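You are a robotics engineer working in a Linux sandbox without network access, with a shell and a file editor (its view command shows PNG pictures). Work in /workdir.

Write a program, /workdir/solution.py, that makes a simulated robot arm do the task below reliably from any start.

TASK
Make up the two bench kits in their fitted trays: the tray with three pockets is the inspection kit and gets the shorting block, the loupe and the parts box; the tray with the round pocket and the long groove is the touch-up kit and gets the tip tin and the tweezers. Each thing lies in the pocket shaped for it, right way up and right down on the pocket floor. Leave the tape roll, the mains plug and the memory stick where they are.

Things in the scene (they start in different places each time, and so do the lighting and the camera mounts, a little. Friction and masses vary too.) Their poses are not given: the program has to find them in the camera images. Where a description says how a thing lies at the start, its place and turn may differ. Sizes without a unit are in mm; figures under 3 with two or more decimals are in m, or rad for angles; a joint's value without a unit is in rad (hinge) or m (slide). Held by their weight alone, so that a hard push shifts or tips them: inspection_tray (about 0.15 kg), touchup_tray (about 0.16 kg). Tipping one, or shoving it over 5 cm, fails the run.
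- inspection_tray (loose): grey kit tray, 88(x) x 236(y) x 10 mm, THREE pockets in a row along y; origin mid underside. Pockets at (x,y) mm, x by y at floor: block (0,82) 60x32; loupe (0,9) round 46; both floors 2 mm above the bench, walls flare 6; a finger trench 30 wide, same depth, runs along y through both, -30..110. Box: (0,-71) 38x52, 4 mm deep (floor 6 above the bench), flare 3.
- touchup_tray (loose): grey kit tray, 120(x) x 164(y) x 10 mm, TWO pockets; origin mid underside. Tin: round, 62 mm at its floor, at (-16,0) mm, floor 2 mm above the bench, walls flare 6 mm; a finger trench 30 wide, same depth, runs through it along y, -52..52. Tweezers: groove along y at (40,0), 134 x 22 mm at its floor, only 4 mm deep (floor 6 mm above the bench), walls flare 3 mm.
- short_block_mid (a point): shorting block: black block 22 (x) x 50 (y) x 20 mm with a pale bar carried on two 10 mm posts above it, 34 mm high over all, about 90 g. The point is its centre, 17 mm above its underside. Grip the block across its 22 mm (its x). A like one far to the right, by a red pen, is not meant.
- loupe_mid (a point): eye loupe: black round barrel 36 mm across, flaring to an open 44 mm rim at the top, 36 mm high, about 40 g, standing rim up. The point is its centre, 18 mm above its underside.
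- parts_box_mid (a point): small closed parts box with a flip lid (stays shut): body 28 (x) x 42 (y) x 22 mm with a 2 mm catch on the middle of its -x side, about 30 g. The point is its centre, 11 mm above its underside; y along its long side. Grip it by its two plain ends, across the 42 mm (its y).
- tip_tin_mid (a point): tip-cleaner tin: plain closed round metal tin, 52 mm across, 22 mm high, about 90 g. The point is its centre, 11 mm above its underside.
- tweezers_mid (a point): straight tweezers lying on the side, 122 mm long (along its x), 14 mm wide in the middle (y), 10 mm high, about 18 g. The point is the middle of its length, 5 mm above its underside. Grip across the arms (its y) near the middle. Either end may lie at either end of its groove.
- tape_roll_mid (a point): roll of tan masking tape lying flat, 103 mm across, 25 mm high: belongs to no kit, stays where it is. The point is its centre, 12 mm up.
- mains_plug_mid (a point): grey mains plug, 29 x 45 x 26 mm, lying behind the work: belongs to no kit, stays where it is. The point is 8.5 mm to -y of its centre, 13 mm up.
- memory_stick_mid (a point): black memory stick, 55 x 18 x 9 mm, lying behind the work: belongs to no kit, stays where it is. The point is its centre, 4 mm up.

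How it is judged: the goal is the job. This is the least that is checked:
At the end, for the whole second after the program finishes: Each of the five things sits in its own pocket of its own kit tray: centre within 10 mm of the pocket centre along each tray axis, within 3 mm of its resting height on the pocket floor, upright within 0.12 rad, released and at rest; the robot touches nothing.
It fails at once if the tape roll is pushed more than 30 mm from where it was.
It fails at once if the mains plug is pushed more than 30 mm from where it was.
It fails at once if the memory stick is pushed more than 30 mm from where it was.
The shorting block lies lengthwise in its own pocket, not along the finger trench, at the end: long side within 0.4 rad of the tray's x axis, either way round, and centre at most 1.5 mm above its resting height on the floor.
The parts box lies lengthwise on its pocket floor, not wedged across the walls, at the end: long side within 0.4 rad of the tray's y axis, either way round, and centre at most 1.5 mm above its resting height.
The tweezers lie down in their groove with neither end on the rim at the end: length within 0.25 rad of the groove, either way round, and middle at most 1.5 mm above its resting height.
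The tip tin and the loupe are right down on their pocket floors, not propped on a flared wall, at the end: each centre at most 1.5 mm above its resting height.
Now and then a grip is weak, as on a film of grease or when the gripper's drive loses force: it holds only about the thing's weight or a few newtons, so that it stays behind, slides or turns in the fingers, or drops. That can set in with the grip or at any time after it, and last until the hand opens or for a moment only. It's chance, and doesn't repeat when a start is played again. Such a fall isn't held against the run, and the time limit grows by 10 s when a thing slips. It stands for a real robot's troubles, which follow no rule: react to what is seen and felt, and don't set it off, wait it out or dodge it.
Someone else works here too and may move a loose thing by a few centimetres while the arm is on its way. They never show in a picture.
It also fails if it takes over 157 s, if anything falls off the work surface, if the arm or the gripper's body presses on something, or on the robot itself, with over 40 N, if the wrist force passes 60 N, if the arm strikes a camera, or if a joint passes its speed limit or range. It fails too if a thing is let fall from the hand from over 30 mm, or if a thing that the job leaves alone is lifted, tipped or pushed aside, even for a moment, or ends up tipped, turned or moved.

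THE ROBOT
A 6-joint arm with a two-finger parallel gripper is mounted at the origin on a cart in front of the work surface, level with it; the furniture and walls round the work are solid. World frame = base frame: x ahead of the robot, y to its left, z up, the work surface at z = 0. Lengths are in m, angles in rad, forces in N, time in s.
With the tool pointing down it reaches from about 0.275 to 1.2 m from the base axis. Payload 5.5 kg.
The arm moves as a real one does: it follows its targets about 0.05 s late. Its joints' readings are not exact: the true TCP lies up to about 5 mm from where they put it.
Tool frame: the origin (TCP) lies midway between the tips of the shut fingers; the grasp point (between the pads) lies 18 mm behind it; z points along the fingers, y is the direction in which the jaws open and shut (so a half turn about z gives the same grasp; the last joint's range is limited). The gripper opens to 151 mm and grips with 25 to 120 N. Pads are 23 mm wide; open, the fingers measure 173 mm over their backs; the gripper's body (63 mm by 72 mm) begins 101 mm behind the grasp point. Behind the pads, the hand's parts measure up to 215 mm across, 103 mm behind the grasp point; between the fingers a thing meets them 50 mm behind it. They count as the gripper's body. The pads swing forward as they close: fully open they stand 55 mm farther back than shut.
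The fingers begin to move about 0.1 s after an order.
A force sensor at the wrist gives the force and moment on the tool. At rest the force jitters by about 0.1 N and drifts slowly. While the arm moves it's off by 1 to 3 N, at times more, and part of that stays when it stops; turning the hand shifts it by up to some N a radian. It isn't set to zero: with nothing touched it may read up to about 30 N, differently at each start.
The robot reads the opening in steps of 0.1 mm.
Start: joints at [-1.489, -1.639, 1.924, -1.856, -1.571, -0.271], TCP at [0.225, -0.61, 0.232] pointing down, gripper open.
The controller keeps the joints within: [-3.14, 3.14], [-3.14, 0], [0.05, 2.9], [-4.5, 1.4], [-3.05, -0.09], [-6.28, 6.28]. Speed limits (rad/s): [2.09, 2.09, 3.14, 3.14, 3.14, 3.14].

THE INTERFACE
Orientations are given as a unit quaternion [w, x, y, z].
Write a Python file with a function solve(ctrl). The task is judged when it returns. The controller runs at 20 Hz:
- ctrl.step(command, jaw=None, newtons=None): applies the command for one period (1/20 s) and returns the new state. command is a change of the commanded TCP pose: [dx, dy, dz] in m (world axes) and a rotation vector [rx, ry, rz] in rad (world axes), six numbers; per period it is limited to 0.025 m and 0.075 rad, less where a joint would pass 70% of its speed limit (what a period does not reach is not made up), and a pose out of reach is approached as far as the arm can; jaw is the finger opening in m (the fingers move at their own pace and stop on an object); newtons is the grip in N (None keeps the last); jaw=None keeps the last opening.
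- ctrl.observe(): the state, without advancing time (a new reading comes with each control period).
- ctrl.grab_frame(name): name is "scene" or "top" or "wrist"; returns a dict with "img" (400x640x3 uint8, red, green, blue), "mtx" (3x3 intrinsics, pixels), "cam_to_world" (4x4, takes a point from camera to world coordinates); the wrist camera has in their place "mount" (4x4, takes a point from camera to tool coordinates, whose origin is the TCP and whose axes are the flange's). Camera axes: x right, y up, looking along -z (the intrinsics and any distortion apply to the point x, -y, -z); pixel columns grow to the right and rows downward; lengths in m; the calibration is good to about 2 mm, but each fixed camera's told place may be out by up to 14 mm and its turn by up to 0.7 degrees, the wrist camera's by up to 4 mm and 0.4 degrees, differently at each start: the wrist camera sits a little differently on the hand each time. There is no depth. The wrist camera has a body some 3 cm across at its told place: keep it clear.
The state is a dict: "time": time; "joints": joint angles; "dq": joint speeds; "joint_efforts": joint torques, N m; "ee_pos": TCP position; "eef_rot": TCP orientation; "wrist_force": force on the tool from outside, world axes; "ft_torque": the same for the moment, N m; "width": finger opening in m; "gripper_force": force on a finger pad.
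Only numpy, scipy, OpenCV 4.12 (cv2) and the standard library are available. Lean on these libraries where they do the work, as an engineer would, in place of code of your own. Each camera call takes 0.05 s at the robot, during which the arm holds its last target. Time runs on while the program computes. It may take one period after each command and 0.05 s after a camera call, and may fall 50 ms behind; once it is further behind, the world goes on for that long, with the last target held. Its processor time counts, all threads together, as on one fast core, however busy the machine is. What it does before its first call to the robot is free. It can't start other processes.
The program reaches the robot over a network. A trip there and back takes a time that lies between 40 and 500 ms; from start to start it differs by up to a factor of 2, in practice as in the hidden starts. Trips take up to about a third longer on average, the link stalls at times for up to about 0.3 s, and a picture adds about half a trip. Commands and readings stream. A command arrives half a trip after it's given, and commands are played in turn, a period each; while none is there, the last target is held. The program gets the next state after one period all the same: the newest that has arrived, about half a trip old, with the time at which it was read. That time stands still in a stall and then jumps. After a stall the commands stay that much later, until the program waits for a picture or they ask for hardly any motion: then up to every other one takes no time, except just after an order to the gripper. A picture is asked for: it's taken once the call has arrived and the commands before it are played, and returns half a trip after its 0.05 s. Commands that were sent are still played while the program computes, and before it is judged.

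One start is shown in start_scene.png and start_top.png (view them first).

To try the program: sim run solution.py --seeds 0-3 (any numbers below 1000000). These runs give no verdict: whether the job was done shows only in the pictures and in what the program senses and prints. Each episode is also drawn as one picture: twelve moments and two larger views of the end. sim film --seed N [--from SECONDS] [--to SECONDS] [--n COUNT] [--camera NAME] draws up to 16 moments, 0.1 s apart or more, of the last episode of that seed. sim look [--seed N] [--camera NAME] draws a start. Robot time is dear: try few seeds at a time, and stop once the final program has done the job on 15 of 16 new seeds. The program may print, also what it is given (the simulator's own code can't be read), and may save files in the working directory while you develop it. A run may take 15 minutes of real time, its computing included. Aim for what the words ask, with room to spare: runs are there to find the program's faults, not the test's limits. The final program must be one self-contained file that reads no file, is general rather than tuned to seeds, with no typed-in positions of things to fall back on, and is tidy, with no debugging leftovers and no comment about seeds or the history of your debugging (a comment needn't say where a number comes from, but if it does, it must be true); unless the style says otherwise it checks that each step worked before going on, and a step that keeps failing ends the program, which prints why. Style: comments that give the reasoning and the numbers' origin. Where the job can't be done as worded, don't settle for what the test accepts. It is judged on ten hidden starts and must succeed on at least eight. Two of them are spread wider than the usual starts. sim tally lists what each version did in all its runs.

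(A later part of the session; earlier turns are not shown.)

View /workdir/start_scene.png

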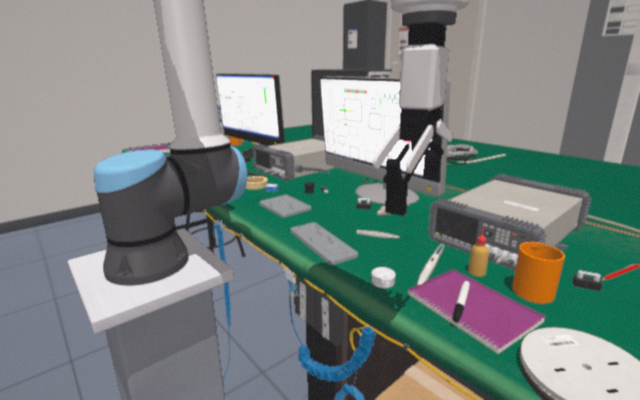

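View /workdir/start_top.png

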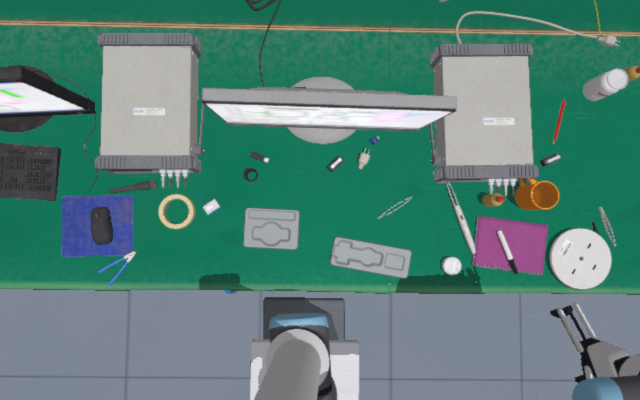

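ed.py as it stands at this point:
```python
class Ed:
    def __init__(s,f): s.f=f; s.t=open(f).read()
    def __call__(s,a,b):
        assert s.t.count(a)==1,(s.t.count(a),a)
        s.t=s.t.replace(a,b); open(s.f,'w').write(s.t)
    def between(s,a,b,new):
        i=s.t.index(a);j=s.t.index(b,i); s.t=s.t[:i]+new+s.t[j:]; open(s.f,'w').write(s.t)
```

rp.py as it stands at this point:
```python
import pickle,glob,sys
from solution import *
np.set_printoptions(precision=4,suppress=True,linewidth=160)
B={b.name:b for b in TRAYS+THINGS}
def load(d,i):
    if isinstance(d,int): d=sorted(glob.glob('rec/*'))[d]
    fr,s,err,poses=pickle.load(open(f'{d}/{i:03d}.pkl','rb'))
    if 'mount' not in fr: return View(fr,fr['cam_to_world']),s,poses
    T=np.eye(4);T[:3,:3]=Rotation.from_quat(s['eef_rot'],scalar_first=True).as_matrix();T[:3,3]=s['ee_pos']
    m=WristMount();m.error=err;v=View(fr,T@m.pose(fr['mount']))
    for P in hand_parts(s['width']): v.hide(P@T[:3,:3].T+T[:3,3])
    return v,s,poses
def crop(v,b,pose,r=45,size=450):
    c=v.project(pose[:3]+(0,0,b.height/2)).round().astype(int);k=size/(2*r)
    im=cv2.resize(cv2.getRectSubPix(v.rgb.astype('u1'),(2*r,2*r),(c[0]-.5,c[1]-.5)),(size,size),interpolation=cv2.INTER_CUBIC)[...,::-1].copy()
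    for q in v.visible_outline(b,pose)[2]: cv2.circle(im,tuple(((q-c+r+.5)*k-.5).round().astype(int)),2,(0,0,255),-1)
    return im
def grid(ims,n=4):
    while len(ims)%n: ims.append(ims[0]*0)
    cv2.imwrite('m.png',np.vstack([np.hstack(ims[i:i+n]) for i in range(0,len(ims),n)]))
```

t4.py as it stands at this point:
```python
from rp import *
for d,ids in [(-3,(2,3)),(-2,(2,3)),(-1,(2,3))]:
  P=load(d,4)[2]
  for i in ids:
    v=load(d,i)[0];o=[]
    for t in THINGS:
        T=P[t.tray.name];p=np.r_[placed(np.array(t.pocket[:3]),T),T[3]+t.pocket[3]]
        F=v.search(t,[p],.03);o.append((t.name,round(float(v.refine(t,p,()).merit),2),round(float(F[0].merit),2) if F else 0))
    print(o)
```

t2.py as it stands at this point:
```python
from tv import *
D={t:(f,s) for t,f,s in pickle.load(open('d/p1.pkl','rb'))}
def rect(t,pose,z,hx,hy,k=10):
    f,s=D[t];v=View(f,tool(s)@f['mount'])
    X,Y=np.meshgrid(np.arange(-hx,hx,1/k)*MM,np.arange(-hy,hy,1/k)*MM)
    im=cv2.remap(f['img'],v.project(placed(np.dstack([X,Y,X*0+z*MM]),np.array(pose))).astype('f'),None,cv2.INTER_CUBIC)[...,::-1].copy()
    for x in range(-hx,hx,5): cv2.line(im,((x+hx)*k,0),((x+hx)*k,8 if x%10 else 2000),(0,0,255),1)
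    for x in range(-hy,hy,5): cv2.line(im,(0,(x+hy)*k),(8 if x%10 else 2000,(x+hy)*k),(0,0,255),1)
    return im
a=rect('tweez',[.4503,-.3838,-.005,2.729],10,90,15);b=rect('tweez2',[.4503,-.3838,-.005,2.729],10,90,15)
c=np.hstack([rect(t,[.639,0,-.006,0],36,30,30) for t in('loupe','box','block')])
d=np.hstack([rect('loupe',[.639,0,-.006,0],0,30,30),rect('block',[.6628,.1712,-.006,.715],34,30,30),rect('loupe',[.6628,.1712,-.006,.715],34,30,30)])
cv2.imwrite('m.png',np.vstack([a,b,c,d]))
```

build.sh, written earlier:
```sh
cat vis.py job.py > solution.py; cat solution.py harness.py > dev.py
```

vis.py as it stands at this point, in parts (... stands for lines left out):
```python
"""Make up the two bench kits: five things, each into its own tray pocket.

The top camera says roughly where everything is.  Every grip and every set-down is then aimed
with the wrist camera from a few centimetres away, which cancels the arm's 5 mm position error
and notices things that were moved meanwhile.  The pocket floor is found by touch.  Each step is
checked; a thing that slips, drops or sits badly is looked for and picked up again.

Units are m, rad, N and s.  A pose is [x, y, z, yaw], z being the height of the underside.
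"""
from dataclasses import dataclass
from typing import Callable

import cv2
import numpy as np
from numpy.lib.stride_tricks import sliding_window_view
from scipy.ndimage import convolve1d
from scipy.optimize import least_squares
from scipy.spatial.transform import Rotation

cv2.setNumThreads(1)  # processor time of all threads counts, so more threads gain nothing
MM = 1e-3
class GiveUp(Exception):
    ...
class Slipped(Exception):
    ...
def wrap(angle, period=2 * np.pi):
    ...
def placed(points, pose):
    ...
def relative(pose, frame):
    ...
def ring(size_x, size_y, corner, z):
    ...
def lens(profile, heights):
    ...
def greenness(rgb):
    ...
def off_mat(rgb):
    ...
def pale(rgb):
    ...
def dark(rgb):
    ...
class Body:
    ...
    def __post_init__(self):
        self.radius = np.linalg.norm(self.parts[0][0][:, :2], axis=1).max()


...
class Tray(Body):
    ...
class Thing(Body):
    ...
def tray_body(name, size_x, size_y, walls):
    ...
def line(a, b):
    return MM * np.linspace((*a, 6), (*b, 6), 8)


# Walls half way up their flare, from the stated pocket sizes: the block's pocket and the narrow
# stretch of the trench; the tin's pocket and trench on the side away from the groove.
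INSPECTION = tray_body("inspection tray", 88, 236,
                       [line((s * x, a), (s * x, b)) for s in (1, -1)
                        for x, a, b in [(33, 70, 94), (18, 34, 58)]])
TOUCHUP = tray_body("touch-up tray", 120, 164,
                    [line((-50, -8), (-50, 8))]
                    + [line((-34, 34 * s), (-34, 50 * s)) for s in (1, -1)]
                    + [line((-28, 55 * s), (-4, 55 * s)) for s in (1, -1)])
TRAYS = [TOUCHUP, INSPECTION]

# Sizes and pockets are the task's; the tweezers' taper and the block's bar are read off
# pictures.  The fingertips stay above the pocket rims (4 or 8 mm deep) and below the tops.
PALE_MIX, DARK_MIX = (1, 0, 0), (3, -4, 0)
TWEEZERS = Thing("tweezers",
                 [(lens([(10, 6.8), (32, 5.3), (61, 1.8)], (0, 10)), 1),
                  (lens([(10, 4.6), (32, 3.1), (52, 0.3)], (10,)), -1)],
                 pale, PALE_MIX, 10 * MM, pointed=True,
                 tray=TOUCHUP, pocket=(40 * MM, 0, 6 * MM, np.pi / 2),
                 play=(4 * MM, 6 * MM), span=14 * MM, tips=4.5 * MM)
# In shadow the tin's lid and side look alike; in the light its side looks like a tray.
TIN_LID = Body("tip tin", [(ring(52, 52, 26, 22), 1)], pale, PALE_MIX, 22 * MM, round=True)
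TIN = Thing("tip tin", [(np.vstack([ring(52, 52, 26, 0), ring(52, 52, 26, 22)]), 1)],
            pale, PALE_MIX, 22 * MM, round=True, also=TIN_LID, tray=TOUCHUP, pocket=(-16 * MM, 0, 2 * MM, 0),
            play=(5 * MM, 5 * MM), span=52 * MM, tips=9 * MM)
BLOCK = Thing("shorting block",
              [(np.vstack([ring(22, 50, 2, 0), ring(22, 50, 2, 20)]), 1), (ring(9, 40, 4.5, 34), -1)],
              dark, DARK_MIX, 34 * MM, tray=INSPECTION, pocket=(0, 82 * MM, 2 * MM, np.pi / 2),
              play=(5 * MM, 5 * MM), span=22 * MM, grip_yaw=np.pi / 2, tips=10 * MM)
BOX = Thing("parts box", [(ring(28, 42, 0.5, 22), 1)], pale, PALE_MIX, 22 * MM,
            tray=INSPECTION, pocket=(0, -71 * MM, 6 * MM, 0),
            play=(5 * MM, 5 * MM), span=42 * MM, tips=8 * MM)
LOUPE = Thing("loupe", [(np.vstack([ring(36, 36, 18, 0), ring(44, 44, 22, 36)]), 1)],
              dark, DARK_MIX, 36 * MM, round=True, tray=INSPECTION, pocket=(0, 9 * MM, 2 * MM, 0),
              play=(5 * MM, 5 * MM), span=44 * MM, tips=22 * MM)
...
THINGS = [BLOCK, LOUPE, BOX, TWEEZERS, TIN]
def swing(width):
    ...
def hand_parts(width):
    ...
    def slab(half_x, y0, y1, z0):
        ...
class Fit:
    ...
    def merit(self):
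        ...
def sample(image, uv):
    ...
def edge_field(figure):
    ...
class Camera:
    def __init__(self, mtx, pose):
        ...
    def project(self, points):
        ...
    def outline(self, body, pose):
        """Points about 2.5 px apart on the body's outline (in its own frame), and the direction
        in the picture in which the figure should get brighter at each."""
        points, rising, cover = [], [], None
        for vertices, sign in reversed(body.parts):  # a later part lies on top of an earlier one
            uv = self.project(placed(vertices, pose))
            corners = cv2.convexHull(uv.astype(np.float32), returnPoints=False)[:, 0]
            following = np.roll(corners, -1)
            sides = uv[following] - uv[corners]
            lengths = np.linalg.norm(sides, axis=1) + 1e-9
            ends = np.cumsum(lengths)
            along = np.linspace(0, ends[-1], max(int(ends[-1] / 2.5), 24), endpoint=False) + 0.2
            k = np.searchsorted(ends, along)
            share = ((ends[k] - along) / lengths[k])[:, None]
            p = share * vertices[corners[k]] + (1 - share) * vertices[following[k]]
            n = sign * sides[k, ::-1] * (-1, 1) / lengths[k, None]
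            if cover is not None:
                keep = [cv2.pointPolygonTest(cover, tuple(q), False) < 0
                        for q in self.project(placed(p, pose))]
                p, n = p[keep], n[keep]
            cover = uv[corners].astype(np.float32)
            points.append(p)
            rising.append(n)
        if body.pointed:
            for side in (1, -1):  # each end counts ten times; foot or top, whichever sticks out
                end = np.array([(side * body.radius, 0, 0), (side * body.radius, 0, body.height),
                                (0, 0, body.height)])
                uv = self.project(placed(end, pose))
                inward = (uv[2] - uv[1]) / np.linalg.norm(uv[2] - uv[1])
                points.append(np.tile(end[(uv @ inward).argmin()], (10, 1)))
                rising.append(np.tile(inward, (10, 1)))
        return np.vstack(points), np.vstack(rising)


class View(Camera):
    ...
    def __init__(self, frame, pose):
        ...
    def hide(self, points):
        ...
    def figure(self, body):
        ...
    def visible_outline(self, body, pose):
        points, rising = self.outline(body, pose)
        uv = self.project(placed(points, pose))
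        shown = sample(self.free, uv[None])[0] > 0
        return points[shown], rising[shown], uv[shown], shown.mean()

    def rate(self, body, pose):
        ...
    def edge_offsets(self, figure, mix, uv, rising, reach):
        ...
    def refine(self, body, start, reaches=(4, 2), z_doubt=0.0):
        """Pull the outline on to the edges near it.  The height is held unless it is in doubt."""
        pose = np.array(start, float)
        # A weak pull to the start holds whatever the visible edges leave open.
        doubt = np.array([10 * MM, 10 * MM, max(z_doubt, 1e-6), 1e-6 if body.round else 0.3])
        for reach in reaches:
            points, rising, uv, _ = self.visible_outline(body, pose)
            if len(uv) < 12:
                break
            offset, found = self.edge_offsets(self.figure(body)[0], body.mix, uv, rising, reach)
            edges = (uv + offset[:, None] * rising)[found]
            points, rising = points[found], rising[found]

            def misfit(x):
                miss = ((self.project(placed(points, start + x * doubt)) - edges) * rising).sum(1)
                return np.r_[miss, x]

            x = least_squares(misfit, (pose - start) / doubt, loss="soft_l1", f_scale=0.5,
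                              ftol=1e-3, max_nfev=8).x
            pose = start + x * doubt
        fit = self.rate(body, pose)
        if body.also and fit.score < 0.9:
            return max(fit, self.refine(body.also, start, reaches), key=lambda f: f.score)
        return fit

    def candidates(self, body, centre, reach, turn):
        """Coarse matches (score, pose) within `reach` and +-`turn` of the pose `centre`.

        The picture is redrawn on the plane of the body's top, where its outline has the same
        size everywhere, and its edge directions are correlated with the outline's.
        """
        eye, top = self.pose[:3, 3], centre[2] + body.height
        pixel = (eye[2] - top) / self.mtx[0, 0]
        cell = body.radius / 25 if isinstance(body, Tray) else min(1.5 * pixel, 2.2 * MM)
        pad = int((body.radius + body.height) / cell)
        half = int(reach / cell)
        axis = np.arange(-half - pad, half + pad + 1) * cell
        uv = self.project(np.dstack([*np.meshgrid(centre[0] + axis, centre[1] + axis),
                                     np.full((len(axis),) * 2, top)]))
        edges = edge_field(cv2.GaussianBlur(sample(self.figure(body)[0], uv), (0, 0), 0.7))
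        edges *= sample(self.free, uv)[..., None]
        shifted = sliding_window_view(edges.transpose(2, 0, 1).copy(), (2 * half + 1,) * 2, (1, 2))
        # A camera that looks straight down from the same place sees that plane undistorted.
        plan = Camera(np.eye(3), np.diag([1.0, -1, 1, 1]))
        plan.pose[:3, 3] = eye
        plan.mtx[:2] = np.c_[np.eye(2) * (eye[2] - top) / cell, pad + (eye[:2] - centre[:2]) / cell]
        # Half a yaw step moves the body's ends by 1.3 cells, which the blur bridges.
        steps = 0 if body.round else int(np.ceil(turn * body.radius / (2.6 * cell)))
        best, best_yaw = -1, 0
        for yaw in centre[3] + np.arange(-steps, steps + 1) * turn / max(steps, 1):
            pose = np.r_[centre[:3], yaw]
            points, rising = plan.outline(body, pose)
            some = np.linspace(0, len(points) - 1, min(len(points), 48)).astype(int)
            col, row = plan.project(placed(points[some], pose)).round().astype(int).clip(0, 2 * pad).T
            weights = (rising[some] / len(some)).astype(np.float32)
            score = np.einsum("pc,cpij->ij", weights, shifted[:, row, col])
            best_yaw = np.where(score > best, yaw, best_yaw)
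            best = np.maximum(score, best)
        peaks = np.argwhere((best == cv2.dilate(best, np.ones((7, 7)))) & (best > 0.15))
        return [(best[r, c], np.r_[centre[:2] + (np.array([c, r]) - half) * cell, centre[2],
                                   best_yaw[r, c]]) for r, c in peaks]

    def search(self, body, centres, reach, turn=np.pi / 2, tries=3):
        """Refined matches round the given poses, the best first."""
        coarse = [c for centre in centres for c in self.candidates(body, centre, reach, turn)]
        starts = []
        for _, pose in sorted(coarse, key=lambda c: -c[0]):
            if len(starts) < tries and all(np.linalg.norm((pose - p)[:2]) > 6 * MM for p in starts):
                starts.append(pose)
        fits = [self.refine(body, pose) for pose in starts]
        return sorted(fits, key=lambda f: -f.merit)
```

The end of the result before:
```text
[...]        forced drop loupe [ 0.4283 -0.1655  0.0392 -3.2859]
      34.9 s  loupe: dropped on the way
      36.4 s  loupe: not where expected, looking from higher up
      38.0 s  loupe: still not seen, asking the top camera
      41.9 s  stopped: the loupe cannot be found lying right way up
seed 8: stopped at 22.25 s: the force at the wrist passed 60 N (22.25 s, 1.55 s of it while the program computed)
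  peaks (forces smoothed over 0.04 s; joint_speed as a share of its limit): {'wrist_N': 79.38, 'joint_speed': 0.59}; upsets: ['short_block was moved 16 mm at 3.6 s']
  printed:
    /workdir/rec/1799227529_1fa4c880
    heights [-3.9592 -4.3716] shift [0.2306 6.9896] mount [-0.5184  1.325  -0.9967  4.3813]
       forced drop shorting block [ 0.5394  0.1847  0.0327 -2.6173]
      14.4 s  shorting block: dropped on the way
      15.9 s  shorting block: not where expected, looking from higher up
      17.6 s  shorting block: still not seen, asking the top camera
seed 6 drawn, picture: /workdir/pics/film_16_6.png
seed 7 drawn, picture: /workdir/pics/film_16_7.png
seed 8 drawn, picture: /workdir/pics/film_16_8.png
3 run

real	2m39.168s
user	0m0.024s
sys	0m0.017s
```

```bash
cd /workdir; for d in 47f649ef d5cad59d 1fa4c880; do grep -E 'pic|SAY|feel' rec/*$d/log.txt | tail -14; echo; done; python3 - <<'E'
import subprocess,cv2,numpy as np,glob
o=[]
for d,ids in [('47f649ef','7 8 9 11'),('d5cad59d','7 8 17 18'),('d5cad59d','19 20 21 22'),('1fa4c880','7 8 9 10')]:
    subprocess.run(['python3','show.py',glob.glob('rec/*'+d)[0]]+ids.split());o.append(cv2.imread('m.png'))
cv2.imwrite('m.png',np.vstack(o))
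E
```

View /workdir/m.png

```text
   3.5 #2 pic [ 0.4952 -0.1451  0.1    -3.1416] w=89.9 gf=0.0
   5.0 #3 pic [ 0.5263  0.128   0.1    -3.1416] w=89.9 gf=0.0
   6.9 #4 pic [ 0.5665  0.0973  0.0714 -4.6782] w=40.0 gf=0.0
   7.9 #5 pic [ 0.5662  0.0966  0.0404 -4.6714] w=40.0 gf=0.0
  10.0 #6 pic [ 0.5662  0.0965  0.0335 -4.6645] w=20.1 gf=25.6
  11.6 #7 pic [ 0.4932  0.1888  0.0335 -3.5245] w=0.0 gf=0.0
  12.0 #7 SAY shorting block: dropped on the way
  13.8 #8 pic [ 0.5241  0.1502  0.0715 -4.0012] w=40.0 gf=0.0
  13.8 #8 SAY shorting block: not where expected, looking from higher up
  15.5 #9 pic [ 0.5841  0.1502  0.16   -3.1416] w=60.0 gf=0.0
  15.5 #9 SAY shorting block: still not seen, asking the top camera
  18.4 #10 pic [ 0.3    -0.5     0.2    -3.1416] w=60.0 gf=0.0
  22.0 #11 pic [ 0.6183  0.3948  0.0714 -3.2139] w=40.0 gf=0.0
  22.0 #11 SAY stopped: the shorting block cannot be found lying right way up

  26.9 #12 pic [ 0.4621 -0.0332  0.0714 -3.285 ] w=40.0 gf=0.0
  26.9 #12 SAY shorting block: in its pocket, +0.2, -0.2 mm and +0.01 rad off centre
  28.6 #13 pic [ 0.3474 -0.3718  0.0713 -3.2859] w=62.1 gf=0.0
  29.6 #14 pic [ 0.3458 -0.3746  0.0423 -3.2859] w=62.1 gf=0.0
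  31.8 #15 pic [ 0.3459 -0.3748  0.0392 -3.2859] w=39.7 gf=25.4
  34.3 #16 pic [ 0.4523 -0.1045  0.0392 -3.2859] w=0.1 gf=5.5
  34.9 #16 SAY loupe: dropped on the way
  36.4 #17 pic [ 0.4422 -0.1302  0.0715 -3.2859] w=62.1 gf=0.0
  36.4 #17 SAY loupe: not where expected, looking from higher up
  38.0 #18 pic [ 0.5022 -0.1302  0.16   -3.1416] w=60.0 gf=0.0
  38.0 #18 SAY loupe: still not seen, asking the top camera
  39.9 #19 pic [ 0.3    -0.5     0.2    -3.1416] w=60.0 gf=0.0
  41.9 #20 pic [ 0.4548 -0.1193  0.0715 -3.2868] w=62.1 gf=0.0
  41.9 #20 SAY stopped: the loupe cannot be found lying right way up

   0.3 #1 pic [ 0.2246 -0.61    0.232  -1.218 ] w=150.8 gf=0.0
   4.0 #2 pic [ 0.5294 -0.1529  0.1    -3.1416] w=89.9 gf=0.0
   5.7 #3 pic [ 0.5852  0.2025  0.1    -3.1416] w=89.9 gf=0.0
   7.6 #4 pic [ 0.5875 -0.0673  0.071  -1.7452] w=40.0 gf=0.0
   9.0 #5 pic [ 0.5966 -0.0514  0.0399 -1.7335] w=40.0 gf=0.0
  11.3 #6 pic [ 0.5966 -0.0515  0.0327 -1.7351] w=20.1 gf=25.8
  13.9 #7 pic [ 0.5142  0.2888  0.0326 -3.0063] w=0.0 gf=0.0
  14.4 #7 SAY shorting block: dropped on the way
  15.9 #8 pic [ 0.5287  0.2289  0.0706 -2.7825] w=40.0 gf=0.0
  15.9 #8 SAY shorting block: not where expected, looking from higher up
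  17.6 #9 pic [ 0.5887  0.2289  0.16   -3.1416] w=60.0 gf=0.0
  17.6 #9 SAY shorting block: still not seen, asking the top camera
  20.5 #10 pic [ 0.3    -0.5     0.2    -3.1416] w=60.0 gf=0.0

Traceback (most recent call last):
  File "/workdir/show.py", line 5, in <module>
    im=pickle.load(open(f'{d}/{i:03d}.pkl','rb'))[0]['img'][...,::-1]
                   ~~~~^^^^^^^^^^^^^^^^^^^^^^^^^
FileNotFoundError: [Errno 2] No such file or directory: 'rec/1799227529_d5cad59d/021.pkl'
```

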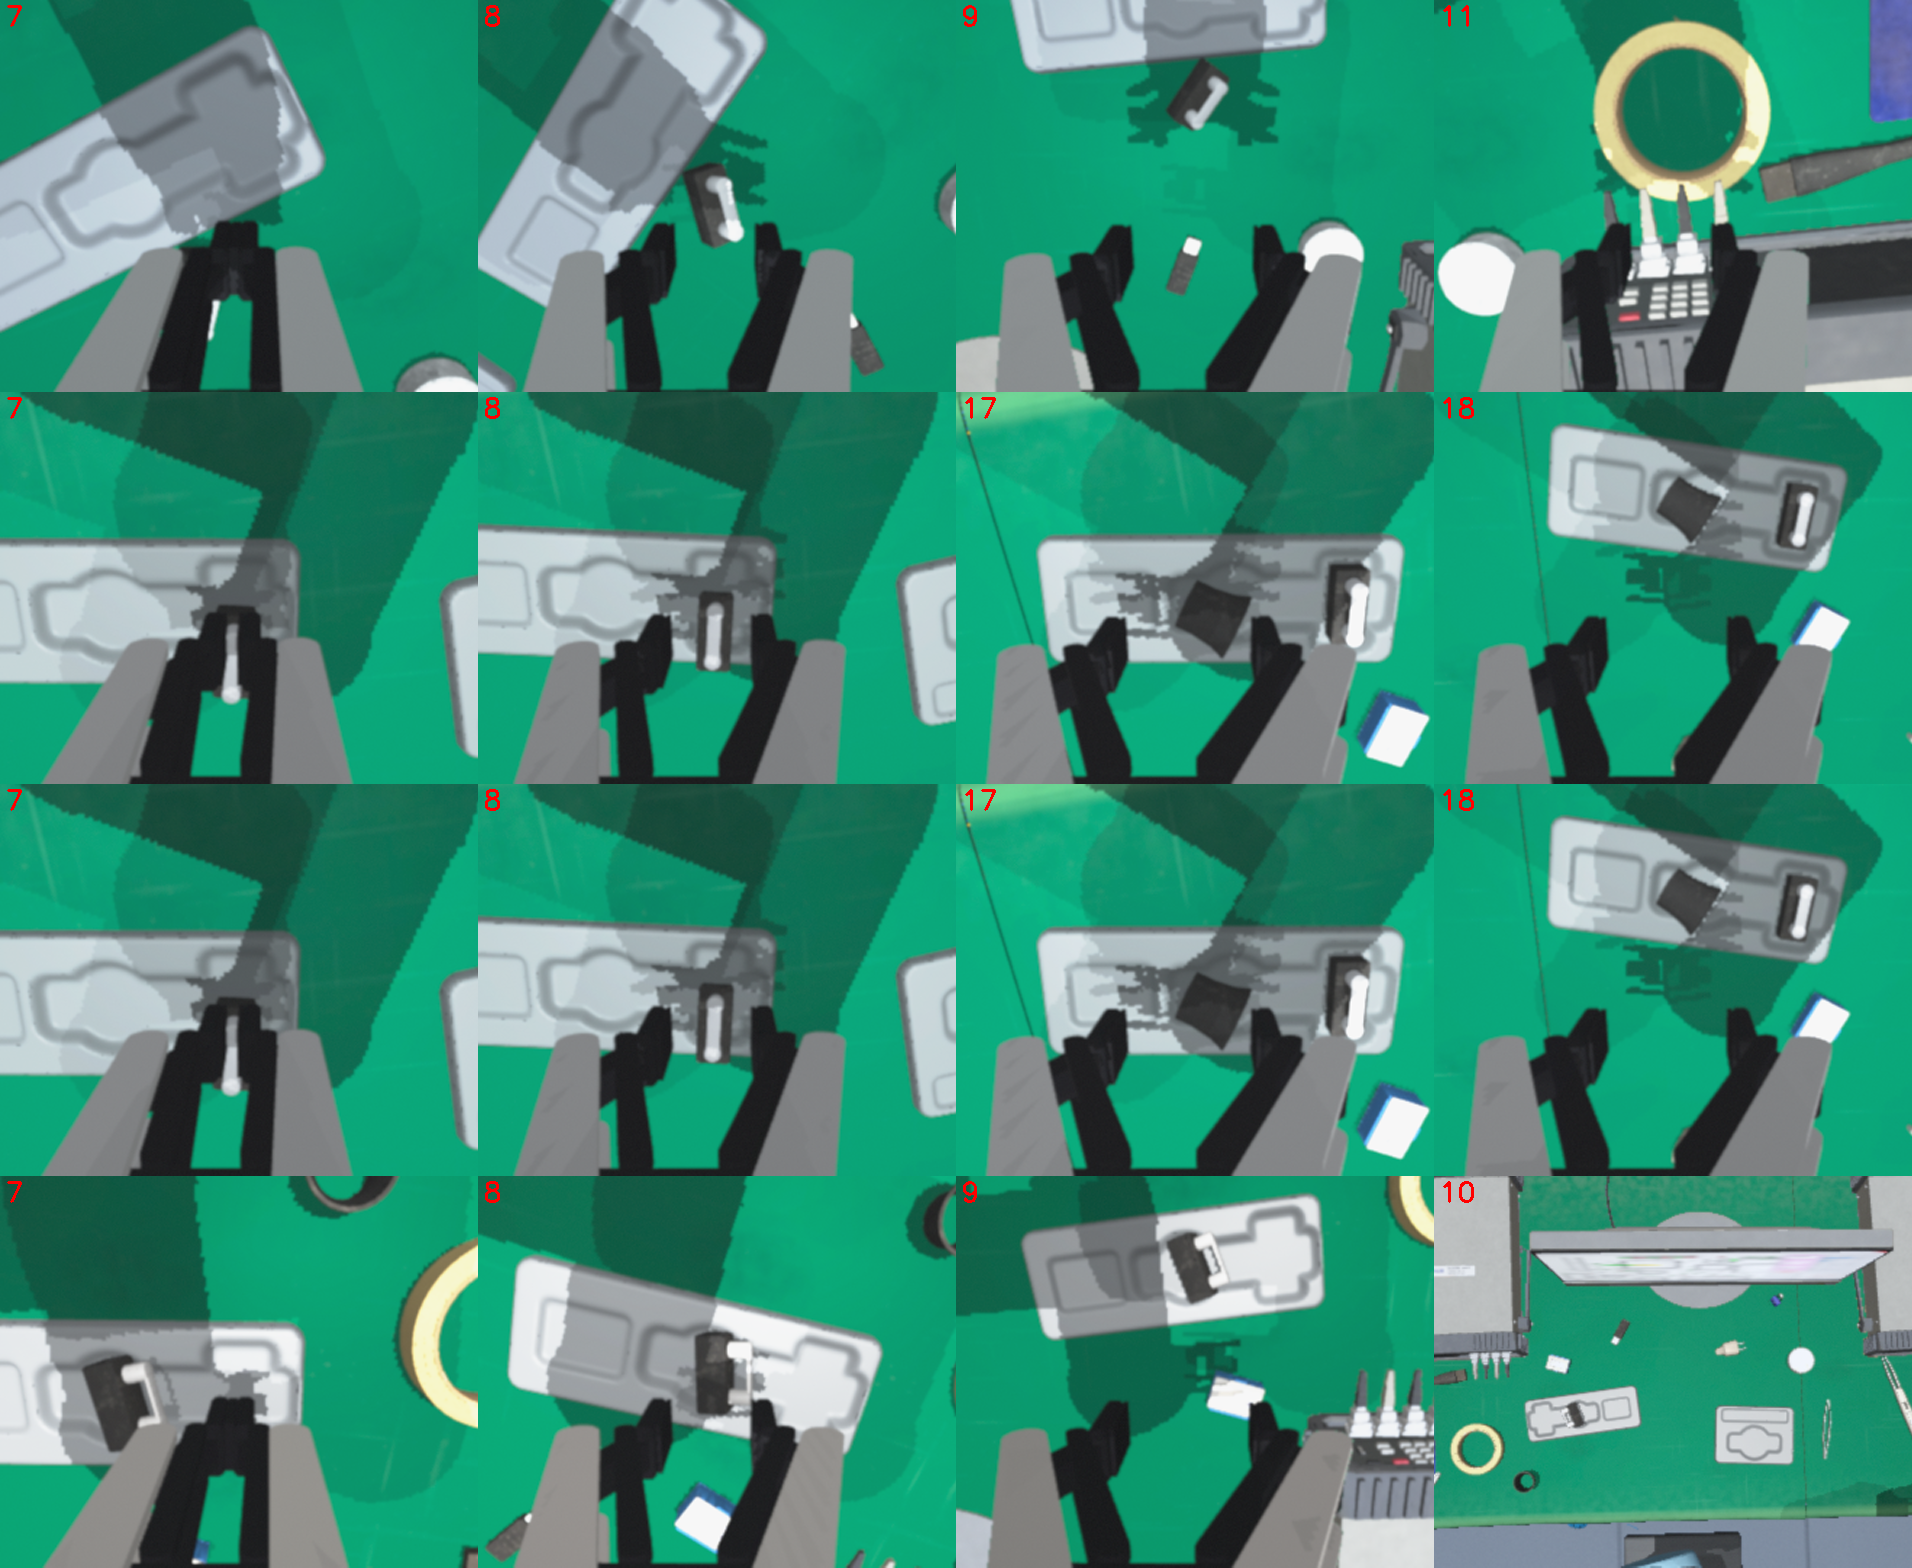

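```bash
cd /workdir; python3 - <<'E'
from ed import Ed
r=Ed('vis.py')
r("Units are m, rad, N and s.  A pose is [x, y, z, yaw], z being the height of the underside.","Units are m, rad, N and s.  A pose is [x, y, z, yaw], z being the height of the underside.  A\nfallen thing's pose has two numbers more: its tilt about its own centre, as a rotation vector.")
r("""        self.radius = np.linalg.norm(self.parts[0][0][:, :2], axis=1).max()
""","""        self.hull = self.parts[0][0]
        self.radius = np.linalg.norm(self.hull[:, :2], axis=1).max()

    def world(self, pose, points=None):
        \"\"\"Points of the body, by default its hull, in the world.\"\"\"
        points = self.hull if points is None else points
        if len(pose) > 4:
            centre = (0, 0, self.height / 2)
            points = (points - centre) @ cv2.Rodrigues(np.r_[pose[4:], 0])[0].T + centre
        return placed(points, pose)
""")
r("uv = self.project(placed(vertices, pose))","uv = self.project(body.world(pose, vertices))")
r("self.project(placed(p, pose))]","self.project(body.world(pose, p))]")
r("self.project(placed(end, pose))","self.project(body.world(pose, end))")
r("uv = self.project(placed(points, pose))","uv = self.project(body.world(pose, points))")
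r("""        doubt = np.array([10 * MM, 10 * MM, max(z_doubt, 1e-6), 1e-6 if body.round else 0.3])
""","""        doubt = np.array([10 * MM, 10 * MM, max(z_doubt, 1e-6), 1e-6 if body.round else 0.3,
                          0.3, 0.3][:len(pose)])
""")
r("""                miss = ((self.project(placed(points, start + x * doubt)) - edges) * rising).sum(1)
                return np.r_[miss, x]""","""                uv = self.project(body.world(start + x * doubt, points))
                return np.r_[((uv - edges) * rising).sum(1), x]""")
r("steps = 0 if body.round else","steps = 0 if body.round and len(centre) == 4 else")
r("pose = np.r_[centre[:3], yaw]","pose = np.r_[centre[:3], yaw, centre[4:]]")
r("""            col, row = plan.project(placed(points[some], pose)).round().astype(int).clip(0, 2 * pad).T""","""            at = plan.project(body.world(pose, points[some]))
            col, row = at.round().astype(int).clip(0, 2 * pad).T""")
r("best_yaw[r, c]]) for","best_yaw[r, c], centre[4:]]) for")
r("fits = [self.refine(body, pose) for pose in starts]","fits = [self.refine(body, pose, (4, 2) if len(pose) == 4 else (4, 3, 2)) for pose in starts]")
r("(ring(9, 40, 4.5, 34), -1)]","\n               (np.vstack([ring(9, 40, 4.5, 30), ring(9, 40, 4.5, 34)]), -1)]")
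r.t=r.t.replace("1), \n","1),\n");r("import cv2\n","import cv2\n")
E
sh build.sh; cat > t4.py <<'E'
from rp import *
import time
ims=[]
for d,i,b,p in [('47f649ef',8,BLOCK,(.524,.15)),('47f649ef',9,BLOCK,(.524,.15)),('d5cad59d',8,BLOCK,(.46,-.03)),('d5cad59d',17,LOUPE,(.442,-.13)),('d5cad59d',18,LOUPE,(.442,-.13)),('d5cad59d',20,LOUPE,(.442,-.13)),('1fa4c880',7,BLOCK,(.529,.229)),('1fa4c880',8,BLOCK,(.529,.229)),('1fa4c880',9,BLOCK,(.529,.229)),('47f649ef',4,BLOCK,(.566,.097)),('d5cad59d',13,LOUPE,(.346,-.374))]:
    v,s,P=load(glob.glob('rec/*'+d)[0],i);print(d,i,b.name);F=[]
    c=np.r_[p,.002,0];f=v.search(b,[c],.06)[0];print('   up',f.pose,round(f.merit,2))
    for t in (0.35,1.0,1.57):
        t0=time.process_time();G=v.search(b,[np.r_[c,0,t]],.06,np.pi,tries=2);F+=G;f=G[0]
        g=v.refine(b,np.r_[f.pose[:3],f.pose[3]+np.pi,f.pose[4:]],(4,3,2))
        print('  ',t,f.pose,round(f.merit,2),'flip',round(g.merit,2),g.pose[4:],'%.2f s'%(time.process_time()-t0))
    f=max(F,key=lambda f:f.merit);ims.append(crop(v,b,f.pose))
grid(ims)
E
OMP_NUM_THREADS=1 python3 t4.py
```

View /workdir/m.png

```text
47f649ef 8 shorting block
   up [0.5205 0.1488 0.002  0.9883] 0.51
   0.35 [ 0.5222  0.1514  0.002   0.9498 -0.0114  0.5437] 0.56 flip 0.52 [0.176  0.0055] 0.33 s
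   1.0 [ 0.5166  0.1445  0.002  -2.2029  0.0412  0.7584] 0.62 flip 0.3 [-0.0385  0.6851] 0.33 s
   1.57 [ 0.5171  0.145   0.002  -1.6744  0.6397  1.8197] 0.62 flip 0.36 [0.9602 1.946 ] 0.34 s
47f649ef 9 shorting block
   up [0.5192 0.1461 0.002  0.945 ] 0.52
   0.35 [ 0.5225  0.1505  0.002   0.9483 -0.0178  0.436 ] 0.65 flip 0.38 [0.1479 0.2175] 0.24 s
   1.0 [ 0.5177  0.144   0.002  -2.1842  0.0083  0.9672] 0.63 flip 0.39 [-0.1989  1.0725] 0.23 s
   1.57 [ 0.5229  0.1521  0.002   0.8915 -0.0916  1.4886] 0.58 flip 0.44 [0.0821 1.3797] 0.26 s
d5cad59d 8 shorting block
   up [ 0.4797 -0.0378  0.002   1.4126] 0.89
   0.35 [ 0.447  -0.0129  0.002  -1.6007 -0.0924  0.405 ] 0.46 flip 0.42 [-0.1582  0.4309] 0.30 s
   1.0 [ 0.4768 -0.05    0.002   1.2852 -0.2845  0.9452] 0.7 flip 0.51 [-0.0962  0.91  ] 0.34 s
   1.57 [ 0.4773 -0.0303  0.002   1.1515 -0.4121  1.5338] 0.81 flip 0.28 [-0.3994  1.3578] 0.30 s
d5cad59d 17 loupe
   up [ 0.4549 -0.1254  0.002  -0.    ] 0.46
   0.35 [ 0.456  -0.1229  0.002  -1.2852 -0.0805  0.5637] 0.55 flip 0.38 [-0.3982  0.4973] 0.14 s
   1.0 [ 0.4508 -0.1198  0.002  -0.714   0.0626  1.1276] 0.61 flip 0.55 [-0.0297  1.6682] 0.15 s
   1.57 [ 0.4526 -0.1214  0.002   0.9996  0.0555  1.4875] 0.62 flip 0.58 [0.0278 1.6266] 0.14 s
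d5cad59d 18 loupe
   up [ 0.4458 -0.128   0.002   0.    ] 0.41
   0.35 [ 0.4505 -0.1285  0.002   0.7392 -0.093   0.8293] 0.47 flip 0.45 [-0.3353  1.0209] 0.12 s
   1.0 [ 0.4479 -0.1258  0.002   0.924  -0.2331  0.9405] 0.57 flip 0.46 [-0.1606  1.0587] 0.11 s
   1.57 [ 0.4549 -0.1226  0.002  -0.5544  0.012   1.4381] 0.63 flip 0.57 [0.0881 1.5479] 0.11 s
d5cad59d 20 loupe
   up [ 0.4567 -0.1217  0.002   0.    ] 0.39
   0.35 [ 0.4572 -0.1255  0.002  -0.714   0.0705  0.8033] 0.52 flip 0.51 [-0.0547  1.3097] 0.14 s
   1.0 [ 0.4482 -0.1198  0.002  -0.8568 -0.0367  1.0337] 0.58 flip 0.42 [-0.0834  1.2199] 0.13 s
   1.57 [ 0.453  -0.1203  0.002   0.9996  0.0248  1.4353] 0.7 flip 0.68 [0.0026 1.6462] 0.14 s
1fa4c880 7 shorting block
   up [0.486  0.2479 0.002  0.054 ] 0.39
   0.35 [ 0.4921  0.2481  0.002   0.0935 -0.0472  0.5554] 0.44 flip 0.22 [0.0151 0.4669] 0.31 s
   1.0 [ 0.5197  0.2307  0.002   1.9167 -0.1199  0.9245] 0.78 flip 0.25 [-0.3667  1.0313] 0.24 s
   1.57 [ 0.5233  0.2213  0.002  -1.086   0.1547  1.7092] 0.66 flip 0.28 [0.2316 1.6968] 0.24 s
1fa4c880 8 shorting block
   up [ 0.5231  0.2251  0.002  -1.2093] 0.48
   0.35 [0.4871 0.2917 0.002  0.2431 0.33   0.629 ] 0.44 flip 0.3 [0.2644 1.2219] 0.19 s
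   1.0 [ 0.52    0.232   0.002   1.8858 -0.0807  0.7471] 0.69 flip 0.25 [0.092  0.5142] 0.20 s
   1.57 [ 0.5193  0.2314  0.002   1.9421 -0.0019  1.4819] 0.63 flip 0.33 [0.1916 1.4021] 0.19 s
1fa4c880 9 shorting block
   up [ 0.5222  0.2234  0.002  -1.2168] 0.51
   0.35 [ 0.5244  0.2172  0.002  -1.2044  0.0332  0.607 ] 0.65 flip 0.37 [-0.0432  0.3596] 0.15 s
   1.0 [ 0.5244  0.2179  0.002  -1.1866  0.0536  0.6527] 0.65 flip 0.37 [-0.0442  0.4151] 0.15 s
   1.57 [ 0.5198  0.23    0.002   1.9011 -0.0573  1.5399] 0.61 flip 0.62 [0.108  0.9115] 0.15 s
47f649ef 4 shorting block
   up [0.5664 0.0981 0.002  0.0391] 0.92
   0.35 [ 0.5662  0.0982  0.002   0.0377 -0.0409  0.0204] 0.92 flip 0.92 [ 0.0403 -0.0197] 0.19 s
   1.0 [ 0.5551  0.0976  0.002   0.0318 -0.0055  0.8392] 0.57 flip 0.63 [0.2883 0.5311] 0.21 s
   1.57 [ 0.5736  0.1008  0.002  -0.191  -0.3597  1.4719] 0.74 flip 0.28 [-0.617   1.1927] 0.24 s
d5cad59d 13 loupe
   up [ 0.3439 -0.3743  0.002  -0.    ] 0.86
   0.35 [ 0.3469 -0.3797  0.002   2.2848  0.0803  0.4316] 0.76 flip 0.41 [0.1533 0.1872] 0.12 s
   1.0 [ 0.347  -0.3757  0.002  -0.     -0.011   0.9792] 0.53 flip 0.72 [-0.0489  0.5516] 0.13 s
   1.57 [ 0.3462 -0.3761  0.002  -2.9988 -0.016   1.5074] 0.61 flip 0.61 [-0.0411  1.5875] 0.12 s
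```

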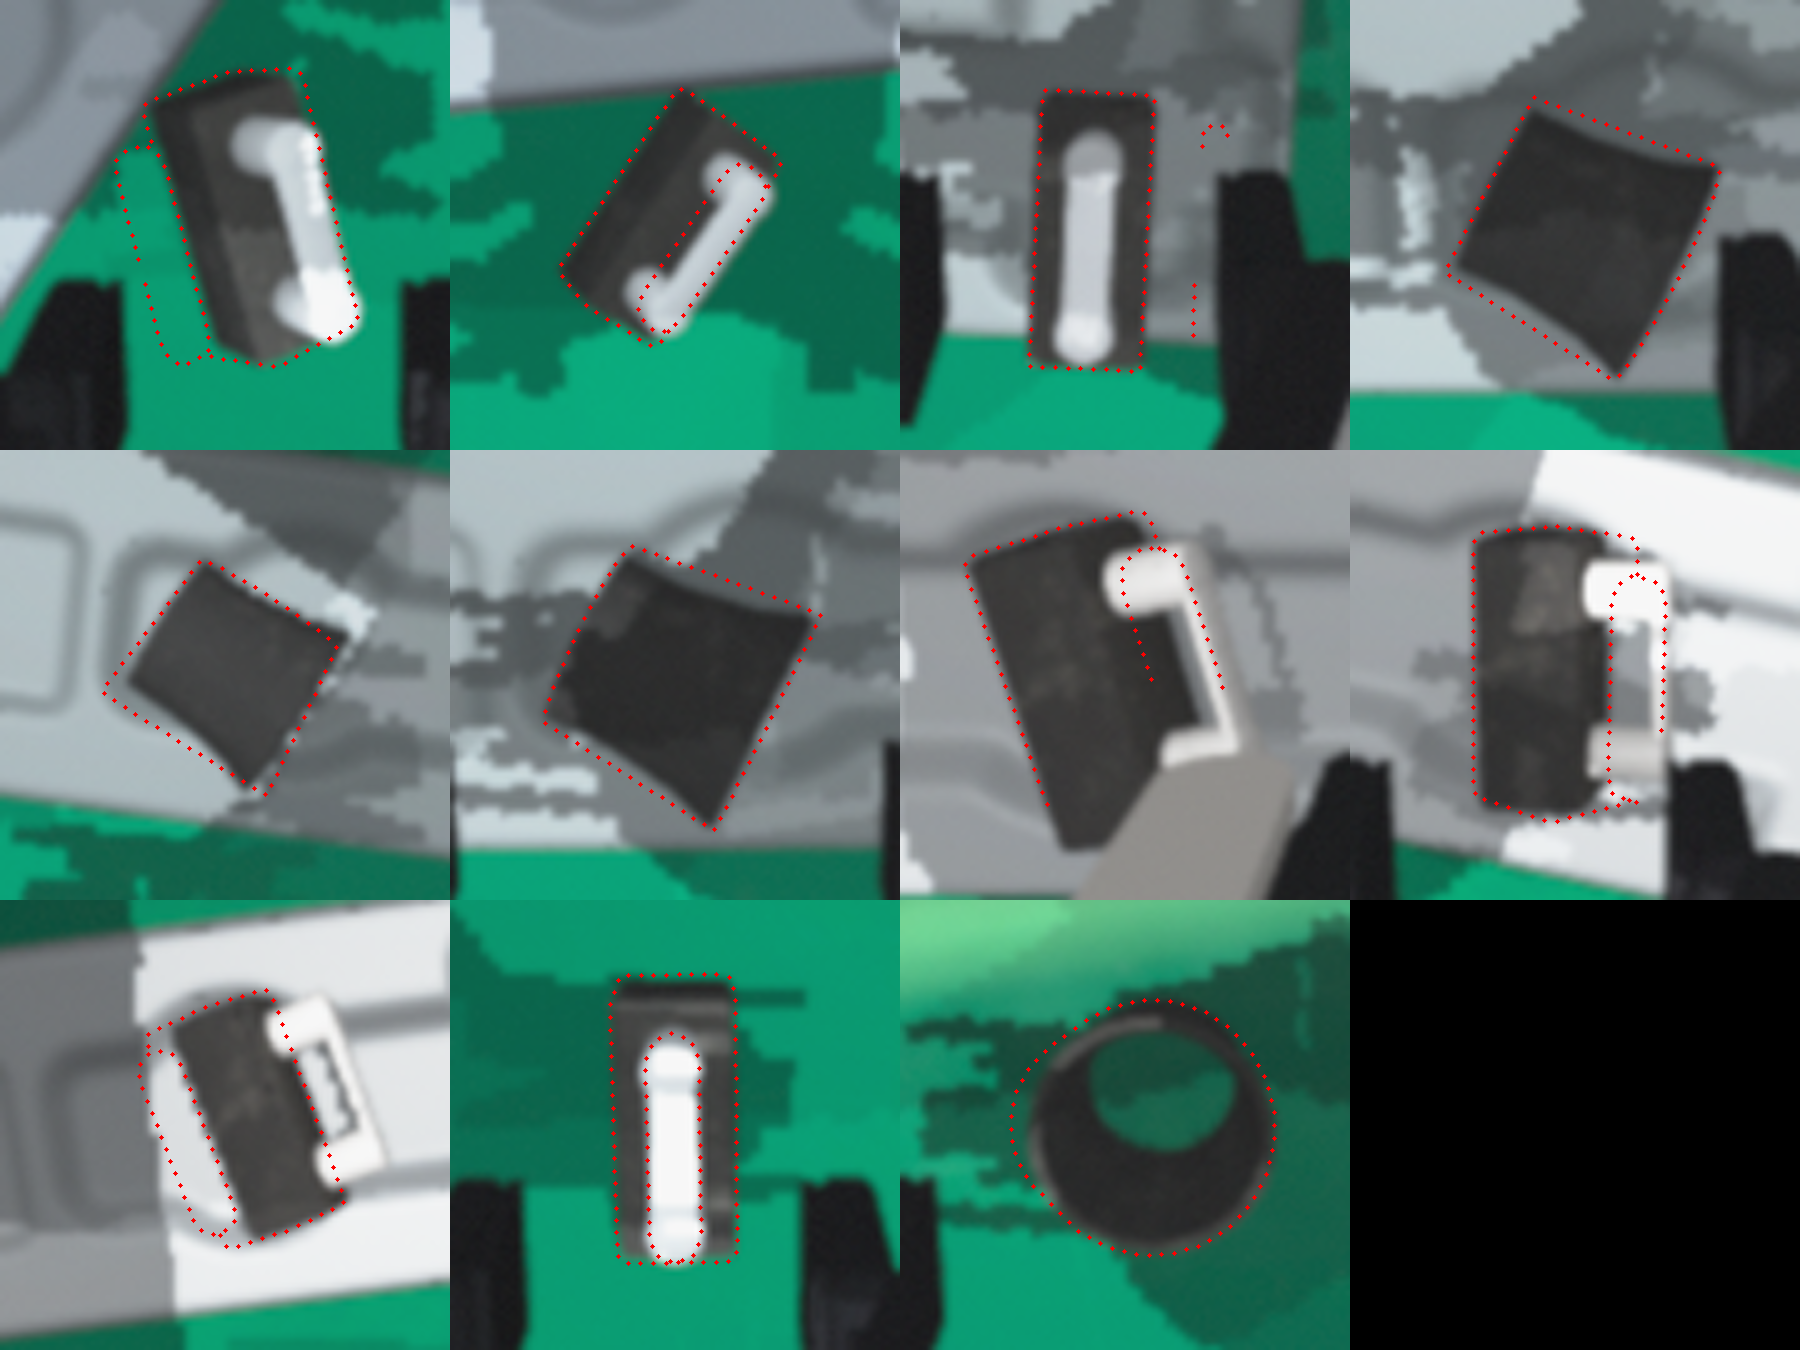

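```bash
cd /workdir; cat > t2.py <<'E'
from rp import *
def rect(d,i,pose,z,hx=30,hy=30,k=10):
    v=load(glob.glob('rec/*'+d)[0],i)[0]
    X,Y=np.meshgrid(np.arange(-hx,hx,1/k)*MM,np.arange(-hy,hy,1/k)*MM)
    im=cv2.remap(v.rgb.astype('u1'),v.project(placed(np.dstack([X,Y,X*0+z*MM]),np.array(pose))).astype('f'),None,cv2.INTER_CUBIC)[...,::-1].copy()
    im=(255*(im/255)**.7).astype('u1')
    for x in range(-hx,hx,5): cv2.line(im,((x+hx)*k,0),((x+hx)*k,8 if x%10 else 2000),(0,0,255),1)
    for x in range(-hy,hy,5): cv2.line(im,(0,(x+hy)*k),(8 if x%10 else 2000,(x+hy)*k),(0,0,255),1)
    return im
grid([rect('d5cad59d',i,[.453,-.121,0,1.0],19) for i in (17,18,20)]+[rect('1fa4c880',i,[.52,.23,0,1.92],13) for i in (7,8,9)],3)
E
python3 t2.py
```

View /workdir/m.png

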